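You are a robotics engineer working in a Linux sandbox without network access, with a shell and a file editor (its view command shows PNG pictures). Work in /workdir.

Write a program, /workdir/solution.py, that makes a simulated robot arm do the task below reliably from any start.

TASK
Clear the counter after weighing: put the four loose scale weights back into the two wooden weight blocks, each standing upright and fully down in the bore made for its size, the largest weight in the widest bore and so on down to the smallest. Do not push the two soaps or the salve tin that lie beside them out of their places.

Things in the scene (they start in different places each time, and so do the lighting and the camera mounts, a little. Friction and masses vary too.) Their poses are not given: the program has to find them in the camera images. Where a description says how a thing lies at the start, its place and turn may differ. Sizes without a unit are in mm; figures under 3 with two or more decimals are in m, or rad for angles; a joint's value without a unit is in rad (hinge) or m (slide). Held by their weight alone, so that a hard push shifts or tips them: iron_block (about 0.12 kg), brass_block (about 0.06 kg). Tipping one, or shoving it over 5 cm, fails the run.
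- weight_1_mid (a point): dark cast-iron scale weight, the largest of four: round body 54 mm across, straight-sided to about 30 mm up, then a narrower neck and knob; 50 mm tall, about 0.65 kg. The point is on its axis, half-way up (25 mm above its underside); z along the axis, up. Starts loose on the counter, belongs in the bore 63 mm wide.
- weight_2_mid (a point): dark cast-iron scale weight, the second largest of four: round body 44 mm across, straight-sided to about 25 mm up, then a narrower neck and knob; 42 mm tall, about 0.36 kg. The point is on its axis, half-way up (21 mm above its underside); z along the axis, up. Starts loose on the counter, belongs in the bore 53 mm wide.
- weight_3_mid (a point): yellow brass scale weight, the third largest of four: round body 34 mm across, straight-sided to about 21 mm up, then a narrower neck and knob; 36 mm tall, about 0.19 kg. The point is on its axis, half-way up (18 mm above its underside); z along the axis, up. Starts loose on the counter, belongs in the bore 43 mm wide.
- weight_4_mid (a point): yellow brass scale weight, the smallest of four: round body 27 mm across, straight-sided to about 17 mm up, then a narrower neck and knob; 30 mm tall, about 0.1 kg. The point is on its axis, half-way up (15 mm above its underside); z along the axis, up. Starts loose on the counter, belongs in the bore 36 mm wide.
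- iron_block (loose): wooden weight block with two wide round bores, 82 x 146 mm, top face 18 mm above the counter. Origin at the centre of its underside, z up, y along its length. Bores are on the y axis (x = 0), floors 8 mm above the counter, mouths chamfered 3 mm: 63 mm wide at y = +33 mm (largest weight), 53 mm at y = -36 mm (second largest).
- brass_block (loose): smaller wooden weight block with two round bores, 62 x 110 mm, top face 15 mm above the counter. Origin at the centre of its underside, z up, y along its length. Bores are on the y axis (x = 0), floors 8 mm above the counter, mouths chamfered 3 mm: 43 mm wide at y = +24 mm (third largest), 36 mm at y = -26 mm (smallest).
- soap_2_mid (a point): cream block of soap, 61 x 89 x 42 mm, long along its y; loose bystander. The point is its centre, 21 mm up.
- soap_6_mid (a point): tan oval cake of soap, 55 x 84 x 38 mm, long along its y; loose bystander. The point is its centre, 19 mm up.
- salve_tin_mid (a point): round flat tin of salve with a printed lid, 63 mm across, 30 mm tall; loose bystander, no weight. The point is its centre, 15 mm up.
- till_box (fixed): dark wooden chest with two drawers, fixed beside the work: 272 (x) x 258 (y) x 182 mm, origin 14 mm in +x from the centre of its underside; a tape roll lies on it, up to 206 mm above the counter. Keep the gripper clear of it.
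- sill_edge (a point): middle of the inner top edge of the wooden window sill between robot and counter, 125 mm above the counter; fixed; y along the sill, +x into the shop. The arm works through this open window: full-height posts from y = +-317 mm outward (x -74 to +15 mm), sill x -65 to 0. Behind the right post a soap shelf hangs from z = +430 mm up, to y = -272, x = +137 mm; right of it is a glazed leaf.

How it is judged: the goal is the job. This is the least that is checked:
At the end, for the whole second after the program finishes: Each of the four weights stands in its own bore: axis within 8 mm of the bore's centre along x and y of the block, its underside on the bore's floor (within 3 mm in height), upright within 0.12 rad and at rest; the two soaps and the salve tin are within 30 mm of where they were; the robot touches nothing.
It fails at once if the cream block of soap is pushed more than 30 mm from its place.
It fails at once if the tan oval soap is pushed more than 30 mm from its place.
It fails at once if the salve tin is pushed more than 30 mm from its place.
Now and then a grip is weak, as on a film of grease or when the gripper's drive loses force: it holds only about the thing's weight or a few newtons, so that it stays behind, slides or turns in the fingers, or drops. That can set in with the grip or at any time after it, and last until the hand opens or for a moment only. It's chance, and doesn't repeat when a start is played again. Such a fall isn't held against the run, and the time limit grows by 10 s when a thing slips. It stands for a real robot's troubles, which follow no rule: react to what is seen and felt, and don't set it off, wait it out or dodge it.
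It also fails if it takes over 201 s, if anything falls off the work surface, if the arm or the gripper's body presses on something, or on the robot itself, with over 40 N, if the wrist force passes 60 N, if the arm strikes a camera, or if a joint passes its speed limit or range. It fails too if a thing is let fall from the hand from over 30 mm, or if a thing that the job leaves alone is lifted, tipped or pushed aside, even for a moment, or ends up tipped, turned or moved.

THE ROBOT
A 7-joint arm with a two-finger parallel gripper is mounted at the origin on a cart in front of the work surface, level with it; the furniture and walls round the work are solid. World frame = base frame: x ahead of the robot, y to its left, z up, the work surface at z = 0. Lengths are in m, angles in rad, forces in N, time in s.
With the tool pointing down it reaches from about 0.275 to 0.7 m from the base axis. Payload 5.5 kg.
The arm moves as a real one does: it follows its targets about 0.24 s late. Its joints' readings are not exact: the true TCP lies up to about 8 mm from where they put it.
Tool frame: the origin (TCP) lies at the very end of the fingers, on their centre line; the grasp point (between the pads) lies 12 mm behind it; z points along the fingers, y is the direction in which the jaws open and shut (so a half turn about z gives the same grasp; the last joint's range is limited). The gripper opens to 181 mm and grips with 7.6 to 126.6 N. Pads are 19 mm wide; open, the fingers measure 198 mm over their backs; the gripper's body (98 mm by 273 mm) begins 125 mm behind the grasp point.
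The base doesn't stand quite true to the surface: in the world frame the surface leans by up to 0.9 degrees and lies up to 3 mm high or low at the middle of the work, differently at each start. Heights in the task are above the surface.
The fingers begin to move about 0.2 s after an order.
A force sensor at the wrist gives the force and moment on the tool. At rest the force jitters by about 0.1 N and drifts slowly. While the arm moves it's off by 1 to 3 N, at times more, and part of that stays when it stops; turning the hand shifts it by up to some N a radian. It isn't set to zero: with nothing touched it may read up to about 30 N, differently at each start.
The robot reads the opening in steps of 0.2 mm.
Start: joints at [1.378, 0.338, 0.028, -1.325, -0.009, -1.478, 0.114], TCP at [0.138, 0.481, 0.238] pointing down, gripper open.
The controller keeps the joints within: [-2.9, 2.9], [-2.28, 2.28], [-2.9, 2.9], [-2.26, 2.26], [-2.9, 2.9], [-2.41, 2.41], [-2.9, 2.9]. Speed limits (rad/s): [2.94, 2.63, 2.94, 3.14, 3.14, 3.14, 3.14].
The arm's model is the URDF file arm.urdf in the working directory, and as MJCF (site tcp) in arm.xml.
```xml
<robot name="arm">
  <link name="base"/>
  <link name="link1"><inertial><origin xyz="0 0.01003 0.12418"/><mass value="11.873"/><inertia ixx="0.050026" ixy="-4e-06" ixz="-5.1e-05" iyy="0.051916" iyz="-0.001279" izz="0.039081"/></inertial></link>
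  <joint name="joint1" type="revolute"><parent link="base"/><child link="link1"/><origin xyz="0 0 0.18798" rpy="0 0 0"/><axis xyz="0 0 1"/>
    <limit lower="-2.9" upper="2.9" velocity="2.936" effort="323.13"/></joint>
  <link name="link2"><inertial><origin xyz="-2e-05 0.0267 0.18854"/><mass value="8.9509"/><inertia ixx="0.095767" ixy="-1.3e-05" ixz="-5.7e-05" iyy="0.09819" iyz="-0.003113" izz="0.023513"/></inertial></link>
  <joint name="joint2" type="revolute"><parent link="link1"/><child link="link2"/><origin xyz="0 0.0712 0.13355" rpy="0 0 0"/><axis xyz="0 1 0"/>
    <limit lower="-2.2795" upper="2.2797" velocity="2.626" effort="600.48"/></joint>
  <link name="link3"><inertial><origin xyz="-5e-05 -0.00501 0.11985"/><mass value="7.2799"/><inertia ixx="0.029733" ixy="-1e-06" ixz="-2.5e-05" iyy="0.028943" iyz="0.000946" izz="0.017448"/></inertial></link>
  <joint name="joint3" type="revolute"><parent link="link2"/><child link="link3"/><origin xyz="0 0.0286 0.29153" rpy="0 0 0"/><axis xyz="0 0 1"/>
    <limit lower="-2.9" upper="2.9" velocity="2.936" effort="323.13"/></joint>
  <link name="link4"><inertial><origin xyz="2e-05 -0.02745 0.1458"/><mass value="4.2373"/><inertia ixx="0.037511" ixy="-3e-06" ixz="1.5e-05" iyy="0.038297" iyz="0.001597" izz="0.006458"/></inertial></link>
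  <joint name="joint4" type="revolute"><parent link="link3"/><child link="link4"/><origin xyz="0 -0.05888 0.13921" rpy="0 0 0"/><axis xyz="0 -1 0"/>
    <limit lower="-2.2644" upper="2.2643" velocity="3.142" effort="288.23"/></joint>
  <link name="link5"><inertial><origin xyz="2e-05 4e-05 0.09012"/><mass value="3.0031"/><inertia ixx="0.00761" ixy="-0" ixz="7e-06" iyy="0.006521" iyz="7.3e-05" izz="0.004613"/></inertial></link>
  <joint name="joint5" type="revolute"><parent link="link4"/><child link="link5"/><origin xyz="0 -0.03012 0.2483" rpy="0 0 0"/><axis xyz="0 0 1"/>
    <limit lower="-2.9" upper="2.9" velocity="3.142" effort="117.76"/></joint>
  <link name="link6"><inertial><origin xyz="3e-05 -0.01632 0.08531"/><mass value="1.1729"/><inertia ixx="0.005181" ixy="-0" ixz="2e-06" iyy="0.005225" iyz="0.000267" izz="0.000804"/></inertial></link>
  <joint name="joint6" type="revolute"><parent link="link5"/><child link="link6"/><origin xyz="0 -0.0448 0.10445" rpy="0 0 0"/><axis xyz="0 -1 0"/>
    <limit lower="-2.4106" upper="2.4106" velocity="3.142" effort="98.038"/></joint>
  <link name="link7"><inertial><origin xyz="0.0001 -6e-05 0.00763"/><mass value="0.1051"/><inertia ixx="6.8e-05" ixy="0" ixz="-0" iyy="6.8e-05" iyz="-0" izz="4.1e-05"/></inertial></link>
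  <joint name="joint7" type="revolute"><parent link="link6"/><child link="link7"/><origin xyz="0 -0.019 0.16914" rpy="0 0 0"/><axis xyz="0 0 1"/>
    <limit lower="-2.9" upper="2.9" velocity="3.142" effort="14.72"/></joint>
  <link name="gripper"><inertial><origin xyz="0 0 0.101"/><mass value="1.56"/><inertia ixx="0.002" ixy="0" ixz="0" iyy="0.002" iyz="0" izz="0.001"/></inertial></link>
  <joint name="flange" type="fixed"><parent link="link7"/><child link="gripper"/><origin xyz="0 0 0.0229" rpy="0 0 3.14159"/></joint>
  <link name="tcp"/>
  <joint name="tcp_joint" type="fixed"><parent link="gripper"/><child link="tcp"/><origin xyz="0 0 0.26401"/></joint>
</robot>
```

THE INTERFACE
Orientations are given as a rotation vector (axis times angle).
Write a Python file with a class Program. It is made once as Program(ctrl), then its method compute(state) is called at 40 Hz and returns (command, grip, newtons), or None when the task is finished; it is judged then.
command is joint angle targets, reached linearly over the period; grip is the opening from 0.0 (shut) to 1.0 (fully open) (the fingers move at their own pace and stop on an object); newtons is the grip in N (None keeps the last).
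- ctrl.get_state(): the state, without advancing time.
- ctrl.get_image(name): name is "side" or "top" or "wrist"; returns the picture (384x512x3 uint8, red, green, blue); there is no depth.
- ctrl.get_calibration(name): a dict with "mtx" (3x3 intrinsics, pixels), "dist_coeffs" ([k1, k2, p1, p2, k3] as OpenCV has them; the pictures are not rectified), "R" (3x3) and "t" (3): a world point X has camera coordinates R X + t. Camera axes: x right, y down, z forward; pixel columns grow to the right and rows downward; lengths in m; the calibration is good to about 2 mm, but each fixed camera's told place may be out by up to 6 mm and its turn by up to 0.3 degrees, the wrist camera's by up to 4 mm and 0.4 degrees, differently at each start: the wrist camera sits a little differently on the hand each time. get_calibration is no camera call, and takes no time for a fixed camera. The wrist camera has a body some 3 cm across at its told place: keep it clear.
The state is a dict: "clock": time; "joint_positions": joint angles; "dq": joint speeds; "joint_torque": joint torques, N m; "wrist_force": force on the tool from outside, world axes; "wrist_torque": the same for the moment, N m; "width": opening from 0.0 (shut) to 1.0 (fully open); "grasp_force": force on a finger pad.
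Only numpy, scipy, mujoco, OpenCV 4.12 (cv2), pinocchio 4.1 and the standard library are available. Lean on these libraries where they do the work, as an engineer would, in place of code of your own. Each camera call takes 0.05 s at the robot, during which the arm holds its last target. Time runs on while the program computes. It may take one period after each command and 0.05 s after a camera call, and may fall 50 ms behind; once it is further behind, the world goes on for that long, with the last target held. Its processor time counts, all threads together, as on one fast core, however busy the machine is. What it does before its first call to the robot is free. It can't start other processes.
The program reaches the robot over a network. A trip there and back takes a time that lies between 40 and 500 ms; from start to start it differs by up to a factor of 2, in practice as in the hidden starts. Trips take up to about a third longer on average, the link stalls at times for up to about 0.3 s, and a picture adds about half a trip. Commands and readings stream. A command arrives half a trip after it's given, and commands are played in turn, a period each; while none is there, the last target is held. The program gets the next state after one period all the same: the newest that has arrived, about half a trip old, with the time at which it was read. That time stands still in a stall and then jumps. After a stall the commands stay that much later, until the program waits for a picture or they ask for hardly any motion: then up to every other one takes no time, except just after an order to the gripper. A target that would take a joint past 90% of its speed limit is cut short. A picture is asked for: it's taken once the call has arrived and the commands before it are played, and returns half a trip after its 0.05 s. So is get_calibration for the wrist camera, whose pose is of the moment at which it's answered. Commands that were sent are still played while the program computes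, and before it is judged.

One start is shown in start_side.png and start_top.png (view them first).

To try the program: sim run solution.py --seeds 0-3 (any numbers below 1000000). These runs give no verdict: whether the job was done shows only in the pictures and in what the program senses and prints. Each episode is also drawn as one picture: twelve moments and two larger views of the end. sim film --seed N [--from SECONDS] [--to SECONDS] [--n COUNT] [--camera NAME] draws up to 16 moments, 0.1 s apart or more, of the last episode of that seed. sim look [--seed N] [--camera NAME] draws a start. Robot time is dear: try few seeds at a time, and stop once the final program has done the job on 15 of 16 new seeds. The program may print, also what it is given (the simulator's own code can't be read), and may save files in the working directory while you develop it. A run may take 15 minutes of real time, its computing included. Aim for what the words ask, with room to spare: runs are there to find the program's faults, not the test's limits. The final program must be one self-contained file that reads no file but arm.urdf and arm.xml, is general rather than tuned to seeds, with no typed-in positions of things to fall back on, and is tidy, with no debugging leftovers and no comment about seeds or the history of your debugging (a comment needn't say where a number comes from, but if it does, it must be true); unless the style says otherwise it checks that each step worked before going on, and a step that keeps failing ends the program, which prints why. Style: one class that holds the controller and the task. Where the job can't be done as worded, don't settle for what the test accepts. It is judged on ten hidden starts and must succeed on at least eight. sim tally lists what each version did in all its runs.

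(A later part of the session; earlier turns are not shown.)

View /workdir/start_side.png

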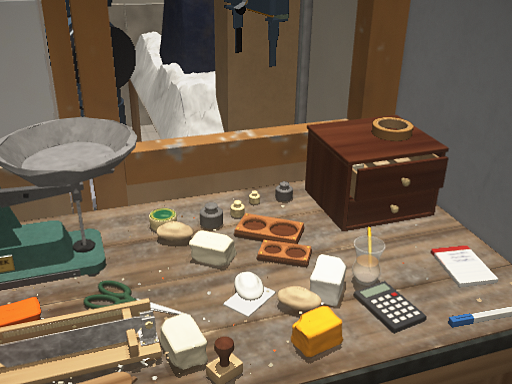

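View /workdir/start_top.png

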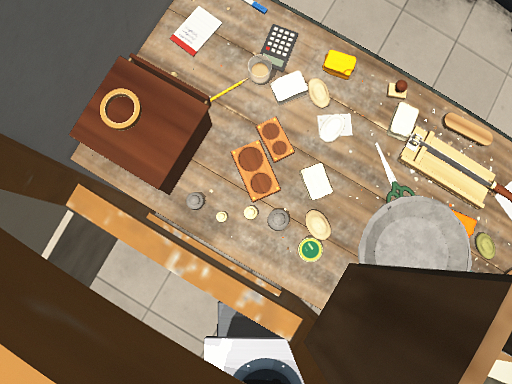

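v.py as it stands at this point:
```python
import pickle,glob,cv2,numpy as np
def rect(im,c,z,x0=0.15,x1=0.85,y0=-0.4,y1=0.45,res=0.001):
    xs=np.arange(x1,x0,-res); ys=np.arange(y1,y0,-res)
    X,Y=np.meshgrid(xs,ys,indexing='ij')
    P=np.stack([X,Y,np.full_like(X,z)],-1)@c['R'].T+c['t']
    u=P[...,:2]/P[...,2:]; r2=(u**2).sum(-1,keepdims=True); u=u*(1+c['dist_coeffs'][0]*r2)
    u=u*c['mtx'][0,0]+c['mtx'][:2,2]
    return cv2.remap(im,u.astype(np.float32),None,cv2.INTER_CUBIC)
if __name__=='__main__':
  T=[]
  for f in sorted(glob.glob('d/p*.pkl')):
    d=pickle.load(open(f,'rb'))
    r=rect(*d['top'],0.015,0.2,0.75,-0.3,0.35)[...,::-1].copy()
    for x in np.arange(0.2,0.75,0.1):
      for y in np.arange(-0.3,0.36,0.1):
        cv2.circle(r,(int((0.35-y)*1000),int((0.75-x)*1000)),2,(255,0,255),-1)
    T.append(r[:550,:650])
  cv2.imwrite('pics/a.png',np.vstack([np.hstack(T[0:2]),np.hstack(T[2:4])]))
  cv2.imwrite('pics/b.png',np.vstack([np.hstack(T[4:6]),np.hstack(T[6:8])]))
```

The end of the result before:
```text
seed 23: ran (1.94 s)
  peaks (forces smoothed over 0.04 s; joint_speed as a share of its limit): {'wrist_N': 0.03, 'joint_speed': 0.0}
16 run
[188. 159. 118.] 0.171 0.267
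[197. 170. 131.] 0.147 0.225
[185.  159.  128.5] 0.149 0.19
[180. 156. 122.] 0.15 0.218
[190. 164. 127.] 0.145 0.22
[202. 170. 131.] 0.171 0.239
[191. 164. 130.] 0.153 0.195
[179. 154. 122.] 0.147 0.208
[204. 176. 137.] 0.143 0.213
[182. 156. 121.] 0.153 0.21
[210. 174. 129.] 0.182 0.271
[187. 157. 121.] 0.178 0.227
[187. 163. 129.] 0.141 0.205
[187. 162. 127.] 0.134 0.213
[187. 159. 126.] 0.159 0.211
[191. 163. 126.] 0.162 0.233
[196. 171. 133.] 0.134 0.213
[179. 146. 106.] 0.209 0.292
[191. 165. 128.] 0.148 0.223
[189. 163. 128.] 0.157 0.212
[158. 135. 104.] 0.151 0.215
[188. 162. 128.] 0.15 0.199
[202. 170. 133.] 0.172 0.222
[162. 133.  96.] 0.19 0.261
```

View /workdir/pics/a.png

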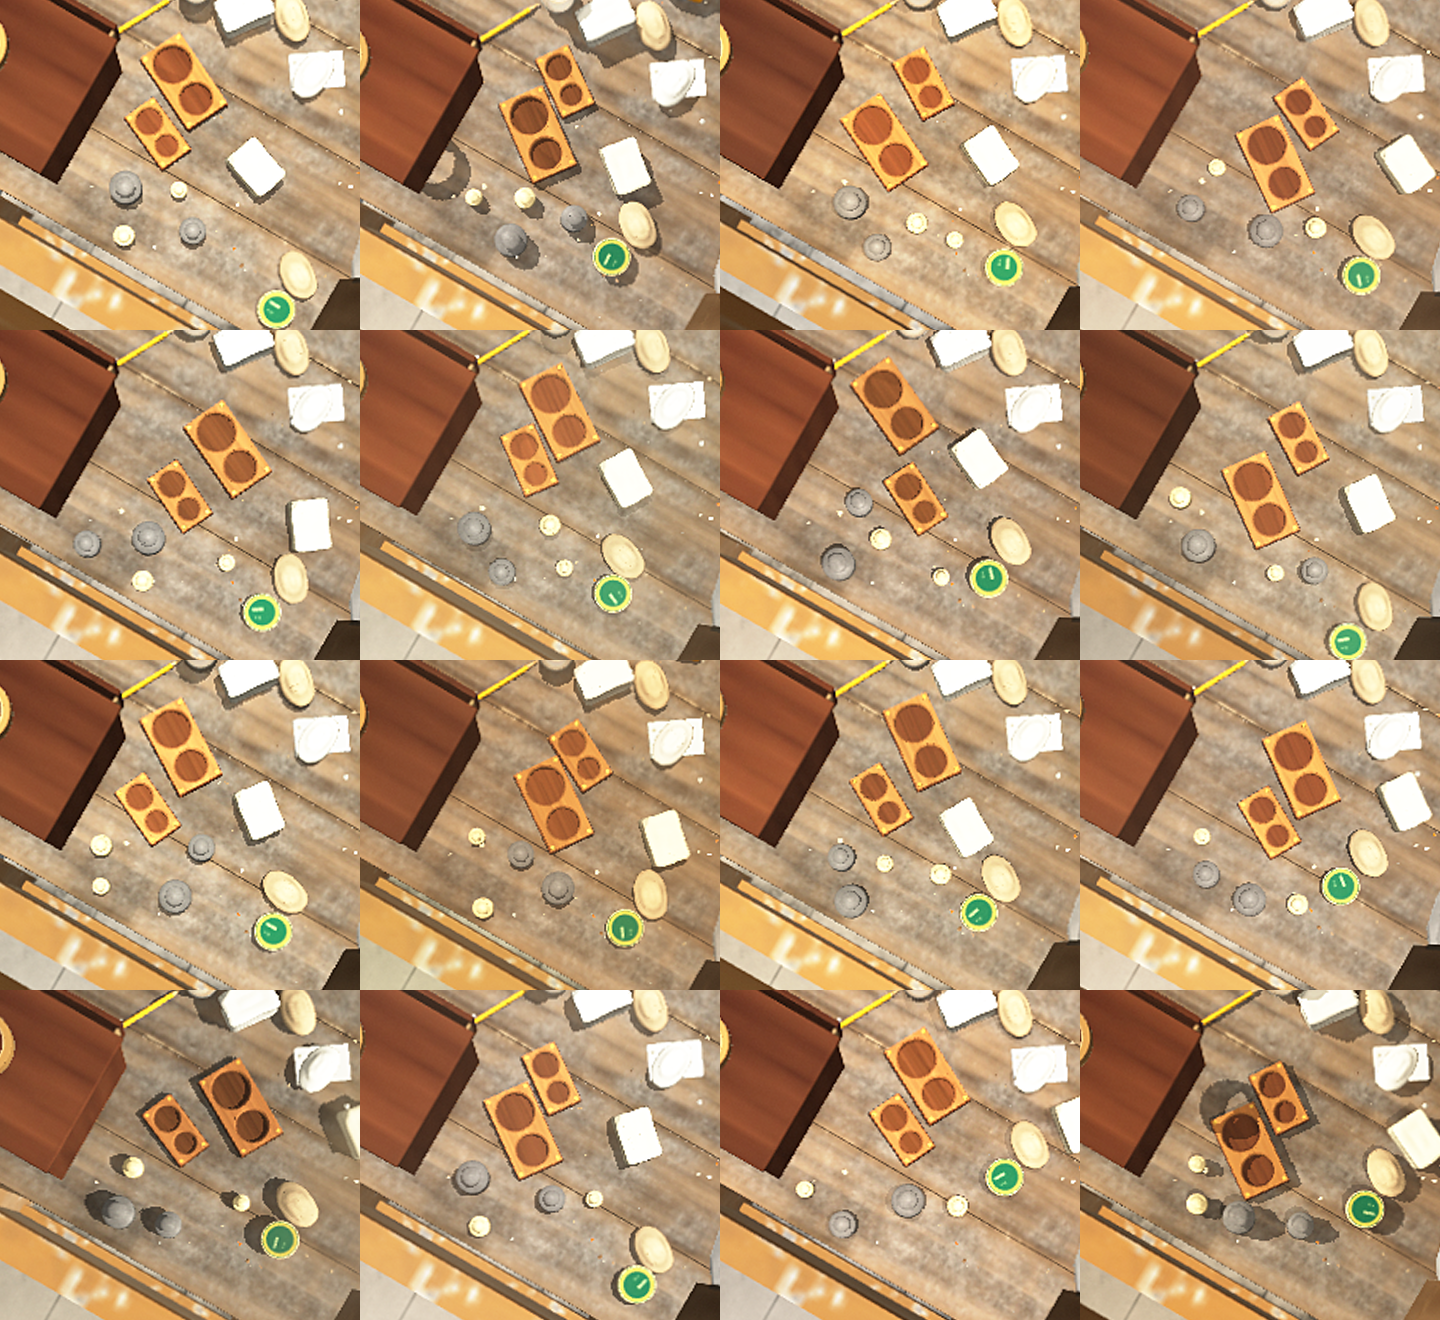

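```bash
cd /workdir; cat > v6.py <<'E'
from v import *
T=[]
F=sorted(glob.glob('d/p*.pkl'))
for i in (9,17,20,23):
    d=pickle.load(open(F[i],'rb'))
    r=rect(*d['top'],0.015,0.15,0.85,-0.25,0.55,0.002)
    l=np.log(r.astype(np.float32)+1)
    a=l[...,0]-l[...,1];b=l[...,1]-l[...,2]
    T.append(np.hstack([r[...,::-1]]+[cv2.applyColorMap(np.clip((x+.1)*255/.9,0,255).astype(np.uint8),cv2.COLORMAP_TURBO) for x in(a,b)]+[cv2.applyColorMap(np.clip((a-.6*b+.15)*255/.3,0,255).astype(np.uint8),cv2.COLORMAP_TURBO)]))
cv2.imwrite('pics/a.png',np.vstack(T))
E
python v6.py
```

View /workdir/pics/a.png

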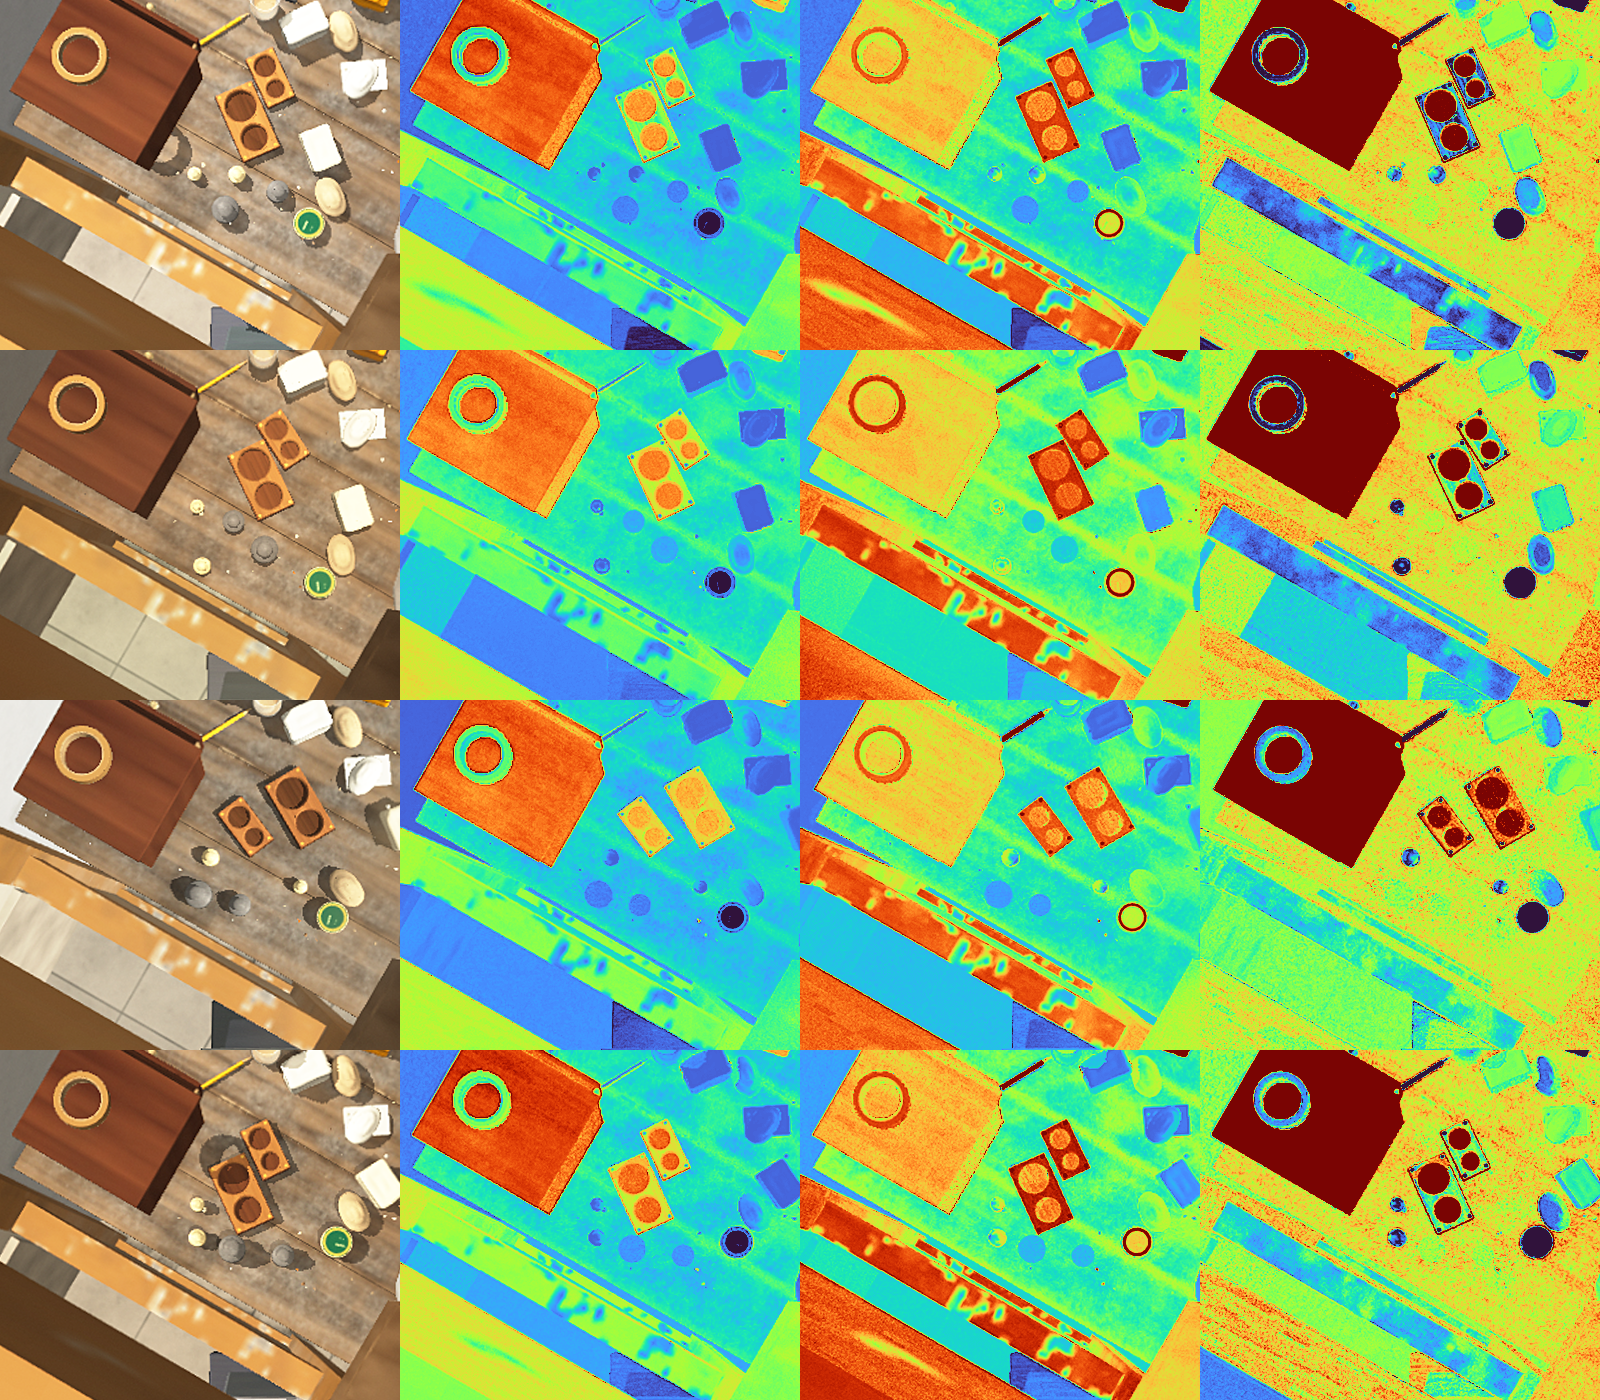

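```bash
cd /workdir; cat > part_head.py <<'E'
"""Put four scale weights into the bores of their two wooden blocks.

The top camera gives the rough layout.  Wrist pictures are then fitted with the known
shapes, which also calibrates the camera's mount and the counter's plane.  Each weight is
carried low round the other things, let down into its bore, and looked at afterwards.

All places are in the counter frame: x into the shop, y along the sill, z above the counter.
A hand pose is (x, y, z, yaw, lean): the TCP, the direction of the jaws, and a turn about
that direction which takes the gripper's body towards the camera's side.
"""
from itertools import product
from types import SimpleNamespace

import cv2
import mujoco
import numpy as np
from scipy import ndimage
from scipy.optimize import least_squares
from scipy.spatial.transform import Rotation

RATE = 40
JOINT_LIMIT = np.array([2.9, 2.28, 2.9, 2.26, 2.9, 2.41, 2.9]) - 0.05
ELBOW = -0.45            # joint 3: swings the forearm away from the right post
STROKE = 0.181
PAD_HALF_WIDTH = 0.0095

# Things 0 to 3 are the weights, 4 and 5 the blocks.
WEIGHTS, BLOCKS, FINGERS = (0, 1, 2, 3), (4, 5), 6
NAME = ("largest weight", "second weight", "third weight", "smallest weight",
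        "iron block", "brass block")
RADIUS = np.array([0.027, 0.022, 0.017, 0.0135])
SHOULDER = np.array([0.030, 0.025, 0.021, 0.017])
HEIGHT = np.array([0.050, 0.042, 0.036, 0.030, 0.018, 0.015])
KNOB = 0.55              # knob's radius as a share of the body's
METAL = ("iron", "iron", "brass", "brass")
HOME = (4, 4, 5, 5)
BORE_Y = (0.033, -0.036, 0.024, -0.026)
BORE_RADIUS = (0.0315, 0.0265, 0.0215, 0.018)
BORE_FLOOR, CHAMFER = 0.008, 0.003
HALF_SIZE = {4: (0.041, 0.073), 5: (0.031, 0.055)}

SILL_TOP, SILL_DEPTH, WINDOW_HALF = 0.125, 0.065, 0.317
TILL_TOP, CLUTTER_TOP = 0.182, 0.045

# Plan views cover this part of the counter frame, one cell each CELL metres.
CELL = 0.002
GRID = np.stack(np.meshgrid(np.arange(-0.1, 1.0, CELL), np.arange(-0.4, 0.9, CELL),
                            indexing="ij"), axis=-1)

E
cat > part_vis.py <<'E'
    # ---------------------------------------------------------------- cameras

    def counter_frame(self):
        """Rotation and origin of the counter frame in the world."""
        tilt = Rotation.from_rotvec([*self.plane[:2], 0]).as_matrix()
        pivot = np.r_[self.middle, 0]
        return self.heading @ tilt, self.heading @ (pivot - tilt @ pivot) + [0, 0, self.plane[2]]

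    def make_view(self, image, lens, hand=None, opening=0.0):
        """A picture with its colour features, which shadows leave unchanged."""
        image = image.astype(np.float32)
        red, green, blue = np.moveaxis(np.log(image + 2), -1, 0)
        features = {"wood": red - blue, "iron": blue - red, "bore": red - 2 * green + blue,
                    "brass": green - red + 0.3 * (green - blue), "dark": -red}
        return SimpleNamespace(image=image, features=features, lens=lens, hand=hand,
                               opening=opening)

    def tool_to_camera(self):
        """The wrist camera's told mount with the fitted correction."""
        turn = Rotation.from_rotvec(self.mount_error[3:]).as_matrix()
        rotation, place = self.mount
        return turn @ rotation, -turn @ rotation @ (place + self.mount_error[:3])

    def counter_to_camera(self, view):
        if view.hand is None:
            rotation, shift = view.lens["R"], view.lens["t"]
        else:
            rotation, shift = self.tool_to_camera()
            rotation = rotation @ view.hand[0].T
            shift = shift - rotation @ view.hand[1]
        axes, origin = self.counter_frame()
        return rotation @ axes, rotation @ origin + shift

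    def thing_to_camera(self, view, thing):
        if thing == FINGERS:
            return self.tool_to_camera()
        rotation, shift = self.counter_to_camera(view)
        return rotation @ self.attitude(thing), rotation @ self.pose[thing, :3] + shift

    def attitude(self, thing):
        return cv2.Rodrigues(self.pose[thing, 3:])[0]

    @staticmethod
    def project(view, transform, points):
        """Pixels of points; those far outside the lens model's range stay outside the picture."""
        seen = points @ transform[0].T + transform[1]
        flat = seen[..., :2] / np.maximum(seen[..., 2:], 0.01)
        square = np.minimum(np.sum(flat ** 2, axis=-1, keepdims=True), 1.4)
        k1, k2 = view.lens["dist_coeffs"][:2]
        matrix = view.lens["mtx"]
        return flat * (1 + k1 * square + k2 * square ** 2) * np.diag(matrix)[:2] + matrix[:2, 2]

    @staticmethod
    def sample(picture, pixels):
        return cv2.remap(picture, pixels.astype(np.float32), None, cv2.INTER_LINEAR,
                         borderMode=cv2.BORDER_REPLICATE)

    def plan_view(self, view, height):
        """The features on GRID, as if all lay at this height, less those of the bare counter."""
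        points = np.dstack([GRID, np.full(GRID.shape[:2], height)])
        pixels = self.project(view, self.counter_to_camera(view), points)
        plan = {name: self.sample(picture, pixels) for name, picture in view.features.items()}
        near = np.abs(GRID - self.middle).max(axis=-1) < 0.15
        return {name: picture - np.median(picture[near]) for name, picture in plan.items()}

    # ---------------------------------------------------------------- rough layout

    @staticmethod
    def largest_blob(mask):
        _, labels, stats, _ = cv2.connectedComponentsWithStats(mask.astype(np.uint8))
        if len(stats) < 2:
            raise RuntimeError("the furniture is not in the top picture")
        return labels == 1 + np.argmax(stats[1:, cv2.CC_STAT_AREA])

    def find_till(self, top):
        """Cells of the till's red wood: exact at its foot, generous on its far sides."""
        plan = self.plan_view(top, 0.0)
        red = (plan["wood"] > 0.35) & (plan["brass"] < -0.22)
        return GRID[self.largest_blob(ndimage.binary_opening(red, iterations=3))]

    def find_furniture(self, top):
        """Turn the counter frame square to the till, then find the till and the sill in it."""
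        turn = np.radians(cv2.minAreaRect(self.find_till(top).astype(np.float32))[2])
        turn = (turn + np.pi / 4) % (np.pi / 2) - np.pi / 4
        self.heading = Rotation.from_rotvec([0, 0, turn]).as_matrix()
        self.middle = self.middle @ self.heading[:2, :2]
        self.till = np.percentile(self.find_till(top), [0.2, 99.8], axis=0)

        plan = self.plan_view(top, SILL_TOP)
        deep, long = round(SILL_DEPTH / CELL), round(2 * WINDOW_HALF / CELL)
        outline = np.zeros((deep + 8, long + 8), np.float32)
        outline[:4, 4:-4] = outline[-4:, 4:-4] = 1 / long
        outline[4:-4, :4] = outline[4:-4, -4:] = 1 / deep
        outline[4:8, 4:-4] -= 1 / long
        outline[-8:-4, 4:-4] -= 1 / long
        outline[4:-4, 4:8] -= 1 / deep
        outline[4:-4, -8:-4] -= 1 / deep
        score = cv2.filter2D(plan["dark"], -1, outline)
        score[cv2.blur(plan["wood"], (long, deep)) < 0.3] = -np.inf
        score[GRID[..., 0] > self.till[0, 0]] = -np.inf
        if not score.max() > 2:
            raise RuntimeError("the window sill was not found")
        self.sill = GRID.reshape(-1, 2)[np.argmax(score)] + [SILL_DEPTH / 2, 0]

    def work_area(self):
        """Cells of the counter in front of the window, beside the till and within reach."""
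        x, y = GRID[..., 0], GRID[..., 1]
        return ((x > self.sill[0] + 0.03) & (np.abs(y - self.sill[1]) < WINDOW_HALF)
                & (y < self.till[0, 1] - 0.005) & (np.hypot(x, y) < 0.84))

    def find_blocks(self, view):
        """Rough (x, y, yaw) of the blocks, by matching templates of their faces and bores."""
        plan = self.plan_view(view, HEIGHT[4])
        wood = np.clip(plan["wood"] / 0.3 - 0.7, 0, 1) * self.work_area()
        rows, columns = np.nonzero(ndimage.binary_opening(wood > 0.5, iterations=4))
        if len(rows) == 0:
            raise RuntimeError("no weight block was found")
        crop = np.s_[max(rows.min() - 25, 0):rows.max() + 25,
                     max(columns.min() - 25, 0):columns.max() + 25]
        wood, bore, cells = wood[crop].astype(np.float32), plan["bore"][crop], GRID[crop]
        bore = wood * np.clip((bore - np.median(bore[wood > 0.5])) / 0.1, -1, 1)
        offsets = np.moveaxis(np.mgrid[-48:49, -48:49], 0, -1) * CELL
        found = []
        for block in BLOCKS:
            best = (0.0,)
            for yaw in np.radians(np.arange(-180, 180, 4)):
                local = offsets @ self.turn(yaw)
                outside = np.max(np.abs(local) - HALF_SIZE[block], axis=-1)
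                face, rim = outside < 0, (outside >= 0) & (outside < 0.006)
                holes = np.any([np.hypot(local[..., 0], local[..., 1] - BORE_Y[w]) < BORE_RADIUS[w]
                                for w in WEIGHTS if HOME[w] == block], axis=0)
                score = (cv2.filter2D(wood, -1, (face - 1.0 * rim) / face.sum())
                         + cv2.filter2D(bore, -1, (2.0 * holes - face) / face.sum()))
                if score.max() > best[0]:
                    best = (score.max(), *cells.reshape(-1, 2)[np.argmax(score)], yaw)
            if best[0] < 0.8:
                raise RuntimeError(f"the {NAME[block]} was not found")
            found.append(best[1:])
            local = (cells - best[1:3]) @ self.turn(best[3])
            taken = np.all(np.abs(local) < HALF_SIZE[block], axis=-1)
            wood[taken] = bore[taken] = 0
        return np.array(found)

    @staticmethod
    def turn(angle):
        return np.array([[np.cos(angle), -np.sin(angle)], [np.sin(angle), np.cos(angle)]])

    def weight_scores(self, view, weight, height):
        """For each cell, how well a disc of this weight's metal and size is centred there."""
        plan = self.plan_view(view, height)
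        if METAL[weight] == "iron":
            like = np.clip(plan["iron"] / 0.1 - 1, 0, 1) * (plan["brass"] < 0.1)
            like *= plan["dark"] > -0.15
        else:
            like = np.clip(plan["brass"] / 0.04 - 1, 0, 1) * (plan["iron"] < 0.2)
        distance = np.hypot(*np.mgrid[-20:21, -20:21]) * CELL - RADIUS[weight]
        disc, ring = distance < 0, (distance >= 0) & (distance < 0.008)
        kernel = disc / disc.sum() - ring / ring.sum()
        return cv2.filter2D(like.astype(np.float32), -1, kernel) * self.work_area()

    def find_weights(self, top):
        """Rough places of the weights: for each metal, the best pair of a large and a small disc."""
        cells = GRID.reshape(-1, 2)
        for pair in ((0, 1), (2, 3)):
            options = []
            for weight in pair:
                score = self.weight_scores(top, weight, 0.7 * SHOULDER[weight])
                peaks = np.flatnonzero((score == ndimage.maximum_filter(score, 15)) & (score > 0.25))
                options.append([(score.flat[peak], cells[peak]) for peak in peaks])
            pairs = [(a[0] + b[0], a[1], b[1]) for a, b in product(*options)
                     if np.linalg.norm(a[1] - b[1]) > 0.028]
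            if not pairs:
                raise RuntimeError(f"the two {METAL[pair[0]]} weights were not found")
            self.pose[pair, :2] = max(pairs, key=lambda option: option[0])[1:]

    def find_clutter(self, top):
        """Cells taken by things other than weights, blocks and crumbs."""
        plan = self.plan_view(top, 0.025)
        taken = (plan["brass"] > 0.055) | (plan["iron"] > 0.22) | (plan["dark"] < -0.27)
        taken = ndimage.binary_fill_holes(ndimage.binary_closing(taken & self.work_area()))
        for thing in WEIGHTS + BLOCKS:
            taken &= self.distance_to(thing, GRID) > 0.006
        return GRID[ndimage.binary_opening(taken, iterations=4)]

    def distance_to(self, thing, points):
        """Distance in plan from a weight or a block; negative inside."""
        if thing in WEIGHTS:
            axis = self.attitude(thing)[:2, 2] * HEIGHT[thing] / 2
            return (np.linalg.norm(points - self.pose[thing, :2] - axis, axis=-1)
                    - RADIUS[thing] - 0.4 * np.linalg.norm(axis))
        local = (points - self.pose[thing, :2]) @ self.turn(self.pose[thing, 5])
        return self.box_distance(np.abs(local) - HALF_SIZE[thing])

    @staticmethod
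    def box_distance(excess):
        return np.linalg.norm(np.maximum(excess, 0), axis=-1) + np.minimum(excess.max(axis=-1), 0)

    # ---------------------------------------------------------------- fitting shapes to edges

    @staticmethod
    def circle(radius, height, count=48):
        angle = np.linspace(0, 2 * np.pi, count, endpoint=False)
        return np.c_[radius * np.cos(angle), radius * np.sin(angle), np.full(count, height)]

    def hull(self, thing):
        """Points in the thing's own frame whose convex hull holds it."""
        if thing in BLOCKS:
            x, y = HALF_SIZE[thing]
            return np.array(list(product((-x, x), (-y, y), (0, HEIGHT[thing]))))
        radius = RADIUS[thing]
        return np.vstack([self.circle(radius, 0.0005, 96), self.circle(radius, SHOULDER[thing], 96),
                          self.circle(KNOB * radius, 0.95 * HEIGHT[thing], 96)])

    def outline(self, view, thing):
        """The thing's edges in this view: (feature that is high inside, points, outward normals)."""
        transform = self.thing_to_camera(view, thing)
        if thing in WEIGHTS:
            points, normals = self.hull(thing), self.circle(1, 0, 40)[:, :2]
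            extreme = np.argmax(self.project(view, transform, points) @ normals.T, axis=0)
            return [(METAL[thing], points[extreme], normals)]

        def edge(feature, points, tangents, inside):
            pixels = self.project(view, transform, points)
            along = self.project(view, transform, points + 0.01 * tangents) - pixels
            normals = along[:, ::-1] * [1, -1] / np.linalg.norm(along, axis=1, keepdims=True)
            side = np.sum(normals * (pixels - self.project(view, transform, inside)), axis=1)
            return feature, points, normals * np.sign(side)[:, None]

        def line(feature, start, end, count, inside):
            points = np.linspace(start, end, count + 2)[1:-1]
            return edge(feature, points, np.subtract(end, start), np.array(inside))

        edges = []
        if thing == FINGERS:
            x = PAD_HALF_WIDTH
            for y in (-view.opening / 2, view.opening / 2):
                inside = (0, y, -0.03)
                edges.append(line("dark", (-0.8 * x, y, 0), (0.8 * x, y, 0), 10, inside))
                edges.append(line("dark", (-x, y, 0), (-x, y, -0.06), 12, inside))
            return edges
        corners = self.hull(thing)
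        ring = cv2.convexHull(self.project(view, transform, corners).astype(np.float32),
                              returnPoints=False).ravel()
        for start, end in zip(corners[ring], corners[np.roll(ring, 1)]):
            if start[2] == end[2]:
                edges.append(line("wood", start, end, 14, corners.mean(axis=0)))
        for weight in WEIGHTS:
            if HOME[weight] == thing:
                rim = self.circle(BORE_RADIUS[weight], 0, 28)
                centre = np.array([0, BORE_Y[weight], HEIGHT[thing] - CHAMFER])
                edges.append(edge("bore", rim + centre, np.cross([0, 0, 1], rim), centre))
        return edges

    def hidden(self, view, thing):
        """Mask of the pixels where something else may cover this thing's edges."""
        mask = np.zeros(view.image.shape[:2], np.uint8)
        if thing == FINGERS:
            return mask
        others = WEIGHTS if thing in WEIGHTS else WEIGHTS + BLOCKS
        covers = [(self.thing_to_camera(view, other), self.hull(other))
                  for other in others if other != thing]
        covers += [(self.tool_to_camera(), np.array(list(product(*box))))
                   for box in self.hand_boxes(view.opening)]
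        covers.append((self.counter_to_camera(view),
                       np.array(list(product(*self.till.T, (0, TILL_TOP))))))
        for transform, points in covers:
            pixels = np.round(self.project(view, transform, points)).astype(np.int32)
            cv2.fillConvexPoly(mask, cv2.convexHull(pixels), 1)
        mask[[0, -1]] = mask[:, [0, -1]] = 1
        return cv2.dilate(mask, np.ones((5, 5), np.uint8))

    @staticmethod
    def hand_boxes(opening):
        """The fingers, their roots, their carriages and the body, as boxes in the tool frame."""
        boxes = [((-0.049, 0.049), (-0.137, 0.137), (-0.235, -0.137))]
        for side in (-1, 1):
            for half, thick, span in ((0.0105, 0.010, (-0.07, 0)), (0.017, 0.025, (-0.125, -0.07)),
                                      (0.025, 0.05, (-0.137, -0.125))):
                boxes.append(((-half, half), side * (opening / 2 + np.array([0, thick])), span))
        return boxes

    def measure_edges(self, view, thing, reach):
        """Search up to `reach` pixels across the outline.

        Returns the model points, their normals, the pixels found, and how many were in sight.
        The feature picks the edge; the sharpest change of colour next to it places it.
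        """
        transform, hidden = self.thing_to_camera(view, thing), self.hidden(view, thing)
        steps = np.arange(-reach - 3, reach + 3.1, 0.25)
        features, points, normals = zip(*self.outline(view, thing))
        strips = []
        for feature, where, across in zip(features, points, normals):
            pixels = (self.project(view, transform, where)[:, None]
                      + steps[:, None] * across[:, None])
            aside = across[:, None, ::-1] * [1, -1]
            strips.append([pixels] + [sum(self.sample(picture, pixels + k * aside) for k in (-1, 0, 1)) / 3
                                      for picture in (view.features[feature], view.image)])
        pixels, level, colour = (np.concatenate(part) for part in zip(*strips))
        points, normals = np.vstack(points), np.vstack(normals)
        rows = np.arange(len(points))

        fall = -10 * ndimage.gaussian_filter1d(level, 4, axis=1, order=1) * (np.abs(steps) <= reach)
        rough = np.argmax(fall, axis=1)
        change = np.linalg.norm(ndimage.gaussian_filter1d(colour, 2, axis=1, order=1), axis=-1)
        fine = np.argmax(change * (np.abs(steps - steps[rough, None]) <= 1), axis=1)
        fine = np.where((np.abs(fine - rough) < 4) & (change[rows, fine] > 2), fine, rough)
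        in_sight = self.sample(hidden, pixels[:, [12, len(steps) // 2, -13]]).max(axis=1) == 0
        good = in_sight & (fall[rows, rough] > 0.04) & (np.abs(steps[rough]) < reach)
        return points[good], normals[good], pixels[rows, fine][good], in_sight.sum()

    def fit(self, views, things, free, spread, reaches=(6, 3, 2)):
        """Adjust the `free` entries of the estimate, each by about its `spread`, to the edges.

        Returns for each thing the share of its edge points in sight that the fit explains.
        """
        start = self.estimate[free]

        def misses(edges):
            return [np.sum((self.project(view, self.thing_to_camera(view, thing), points) - pixels)
                           * normals, axis=1) for view, thing, points, normals, pixels, _ in edges]

        def residuals(step, edges):
            self.estimate[free] = start + step * spread
            return np.concatenate(misses(edges) + [0.3 * step])

        step = np.zeros(len(start))
        for reach in reaches:
            edges = [(view, thing, *self.measure_edges(view, thing, reach))
                     for view in views for thing in things]
            step = least_squares(residuals, step, args=(edges,), loss="soft_l1", f_scale=0.3,
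                                 max_nfev=8, ftol=1e-3).x
            self.estimate[free] = start + step * spread
        explained, in_sight = np.zeros(FINGERS + 1), np.zeros(FINGERS + 1)
        for edge, miss in zip(edges, misses(edges)):
            explained[edge[1]] += np.sum(np.abs(miss) < 0.8)
            in_sight[edge[1]] += edge[-1]
        return (explained / np.maximum(in_sight, 15))[list(things)]

    @staticmethod
    def entries(things, parts):
        """Indices into the estimate of these parts of the things' poses."""
        return [9 + 6 * thing + part for thing in things for part in parts]

    def read_layout(self, top):
        """Everything that the top picture gives."""
        self.find_furniture(top)
        self.pose[np.ix_(BLOCKS, (0, 1, 5))] = self.find_blocks(top)
        self.find_weights(top)
        self.clutter = self.find_clutter(top)
        self.middle = self.pose[:, :2].mean(axis=0)

    def calibrate(self, views):
        """Fit the camera's mount, the counter's plane and all six things to the survey."""
        told = self.pose[:, :2].copy()
        self.pose[:, :2] += np.mean(self.find_blocks(views[0])[:, :2] - told[4:], axis=0)
        self.fit(views, [FINGERS], [0, 1, 2], 0.003, reaches=(8, 3))
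        free = list(range(9)) + self.entries(WEIGHTS + BLOCKS, (0, 1)) + self.entries(BLOCKS, (5,))
        spread = np.r_[[0.003] * 3, [0.005] * 3, 0.015, 0.015, 0.008, [0.01] * 12, 0.1, 0.1]
        things = WEIGHTS + BLOCKS + (FINGERS,)
        quality = self.fit(views, things, free, spread, reaches=(7, 4, 2))
        shift = np.mean(self.pose[:, :2] - told, axis=0)
        self.till, self.sill, self.clutter = self.till + shift, self.sill + shift, self.clutter + shift
        return quality
E
cat > part_init.py <<'E'

class Program:
    def __init__(self, ctrl):
        cv2.setNumThreads(1)
        self.ctrl = ctrl
        self.model = mujoco.MjModel.from_xml_path("arm.xml")
        self.data = mujoco.MjData(self.model)

        # All that is fitted to pictures lives in one vector.
        self.estimate = np.zeros(9 + 6 * 6)
        self.mount_error = self.estimate[:6]          # shift and turn of the wrist camera
        self.plane = self.estimate[6:9]               # two tilts and the height of the counter
        self.pose = self.estimate[9:].reshape(6, 6)   # underside's centre and rotation vector
        self.heading = np.eye(3)
        self.middle = np.array([0.5, 0.0])            # middle of the arm's reach, for a start
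        self.mount = self.lens = self.till = self.sill = self.clutter = None

E
cat part_head.py part_init.py part_vis.py > vis.py
cat > t1.py <<'E'
import pickle,glob,time,cv2,numpy as np
from vis import *
np.set_printoptions(precision=3,suppress=True,linewidth=200)
T=[]
for f in sorted(glob.glob('d/p*.pkl')):
    d=pickle.load(open(f,'rb'));P=Program(None);v=P.make_view(*d['top']);t=time.process_time()
    try:P.read_layout(v)
    except RuntimeError as e: print(e)
    t=time.process_time()-t
    print(round(t,2),np.degrees(np.arctan2(P.heading[1,0],P.heading[0,0])).round(1),P.sill,(P.till-P.sill).ravel(),'till gap',(P.till[0,1]-P.pose[:4,1]).min().round(3),'sill gap',(P.pose[:4,0]-P.sill[0]).min().round(3),np.degrees(P.pose[4:,5]))
    im=P.sample(v.image,P.project(v,P.counter_to_camera(v),np.dstack([GRID,np.full(GRID.shape[:2],.02)])))[...,::-1].astype(np.uint8).copy()
    c=lambda p:tuple(int(x) for x in np.round((p-GRID[0,0])/CELL)[::-1])
    if P.clutter is not None:
      for p in P.clutter: im[c(p)[::-1]]=(255,120,0)
    for w in WEIGHTS:
        cv2.circle(im,c(P.pose[w,:2]),int(RADIUS[w]/CELL)+1,[(0,0,255),(0,255,0)][w%2],1)
        cv2.circle(im,c(P.pose[HOME[w],:2]+P.turn(P.pose[HOME[w],5])@[0,BORE_Y[w]]),int(BORE_RADIUS[w]/CELL),[(0,0,255),(0,255,0)][w%2],1)
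    cv2.rectangle(im,c(P.till[0]),c(P.till[1]),(255,255,255));cv2.circle(im,c(P.sill),3,(255,0,255),-1)
    T.append(im[150:450,200:480])
cv2.imwrite('pics/a.png',np.vstack([np.hstack(T[i:i+6]) for i in range(0,24,6)]))
E
OMP_NUM_THREADS=1 python t1.py
```

View /workdir/pics/a.png

```text
1.58 -30.0 [0.225 0.358] [0.088 0.128 0.368 0.45 ] till gap 0.072 sill gap 0.082 [-24. -32.]
1.49 -30.1 [0.235 0.356] [0.09  0.132 0.372 0.458] till gap 0.102 sill gap 0.102 [-36. -36.]
1.5 -29.8 [0.233 0.346] [0.092 0.13  0.374 0.454] till gap 0.092 sill gap 0.07 [-28. -36.]
1.49 -30.4 [0.233 0.356] [0.09  0.132 0.372 0.456] till gap 0.084 sill gap 0.072 [-36. -28.]
1.49 -30.4 [0.225 0.354] [0.087 0.128 0.368 0.45 ] till gap 0.118 sill gap 0.098 [-36. -36.]
1.51 -30.3 [0.229 0.354] [0.09  0.13  0.372 0.454] till gap 0.118 sill gap 0.146 [-32. -36.]
1.62 -30.0 [0.233 0.352] [0.088 0.132 0.37  0.454] till gap 0.096 sill gap 0.098 [-32. -32.]
1.58 -29.7 [0.235 0.352] [0.09  0.13  0.374 0.456] till gap 0.07 sill gap 0.096 [-36. -24.]
1.51 -30.1 [0.237 0.36 ] [0.09  0.128 0.372 0.452] till gap 0.106 sill gap 0.136 [-24. -24.]
1.51 -30.0 [0.225 0.346] [0.092 0.13  0.372 0.454] till gap 0.084 sill gap 0.1 [-36. -36.]
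1.59 -30.1 [0.233 0.352] [0.09  0.128 0.372 0.452] till gap 0.106 sill gap 0.086 [-24. -32.]
1.5 -30.1 [0.231 0.356] [0.09  0.13  0.37  0.452] till gap 0.098 sill gap 0.106 [-36. -24.]
1.48 -30.1 [0.227 0.358] [0.094 0.128 0.376 0.452] till gap 0.07 sill gap 0.076 [-24. -24.]
1.5 -30.3 [0.233 0.358] [0.086 0.13  0.368 0.456] till gap 0.096 sill gap 0.08 [-32. -36.]
1.53 -29.6 [0.227 0.356] [0.094 0.128 0.376 0.454] till gap 0.112 sill gap 0.082 [-24. -28.]
1.54 -30.0 [0.229 0.354] [0.09  0.132 0.352 0.46 ] till gap 0.118 sill gap 0.104 [-36. -32.]
1.48 -30.0 [0.231 0.348] [0.092 0.128 0.374 0.452] till gap 0.09 sill gap 0.074 [-32. -24.]
1.53 -30.1 [0.225 0.352] [0.09  0.132 0.372 0.456] till gap 0.078 sill gap 0.066 [-36. -28.]
1.62 -30.1 [0.229 0.358] [0.092 0.13  0.374 0.458] till gap 0.108 sill gap 0.078 [-36. -28.]
1.46 -29.9 [0.231 0.358] [0.092 0.132 0.372 0.458] till gap 0.094 sill gap 0.11 [-36. -28.]
1.55 -29.9 [0.231 0.346] [0.092 0.13  0.374 0.45 ] till gap 0.098 sill gap 0.094 [-28. -24.]
1.52 -30.2 [0.231 0.362] [0.088 0.13  0.348 0.454] till gap 0.09 sill gap 0.138 [-36. -36.]
1.53 -30.2 [0.231 0.352] [0.086 0.13  0.368 0.45 ] till gap 0.134 sill gap 0.078 [-28. -24.]
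1.54 -30.3 [0.231 0.352] [0.092 0.13  0.374 0.452] till gap 0.072 sill gap 0.102 [-36. -36.]
```

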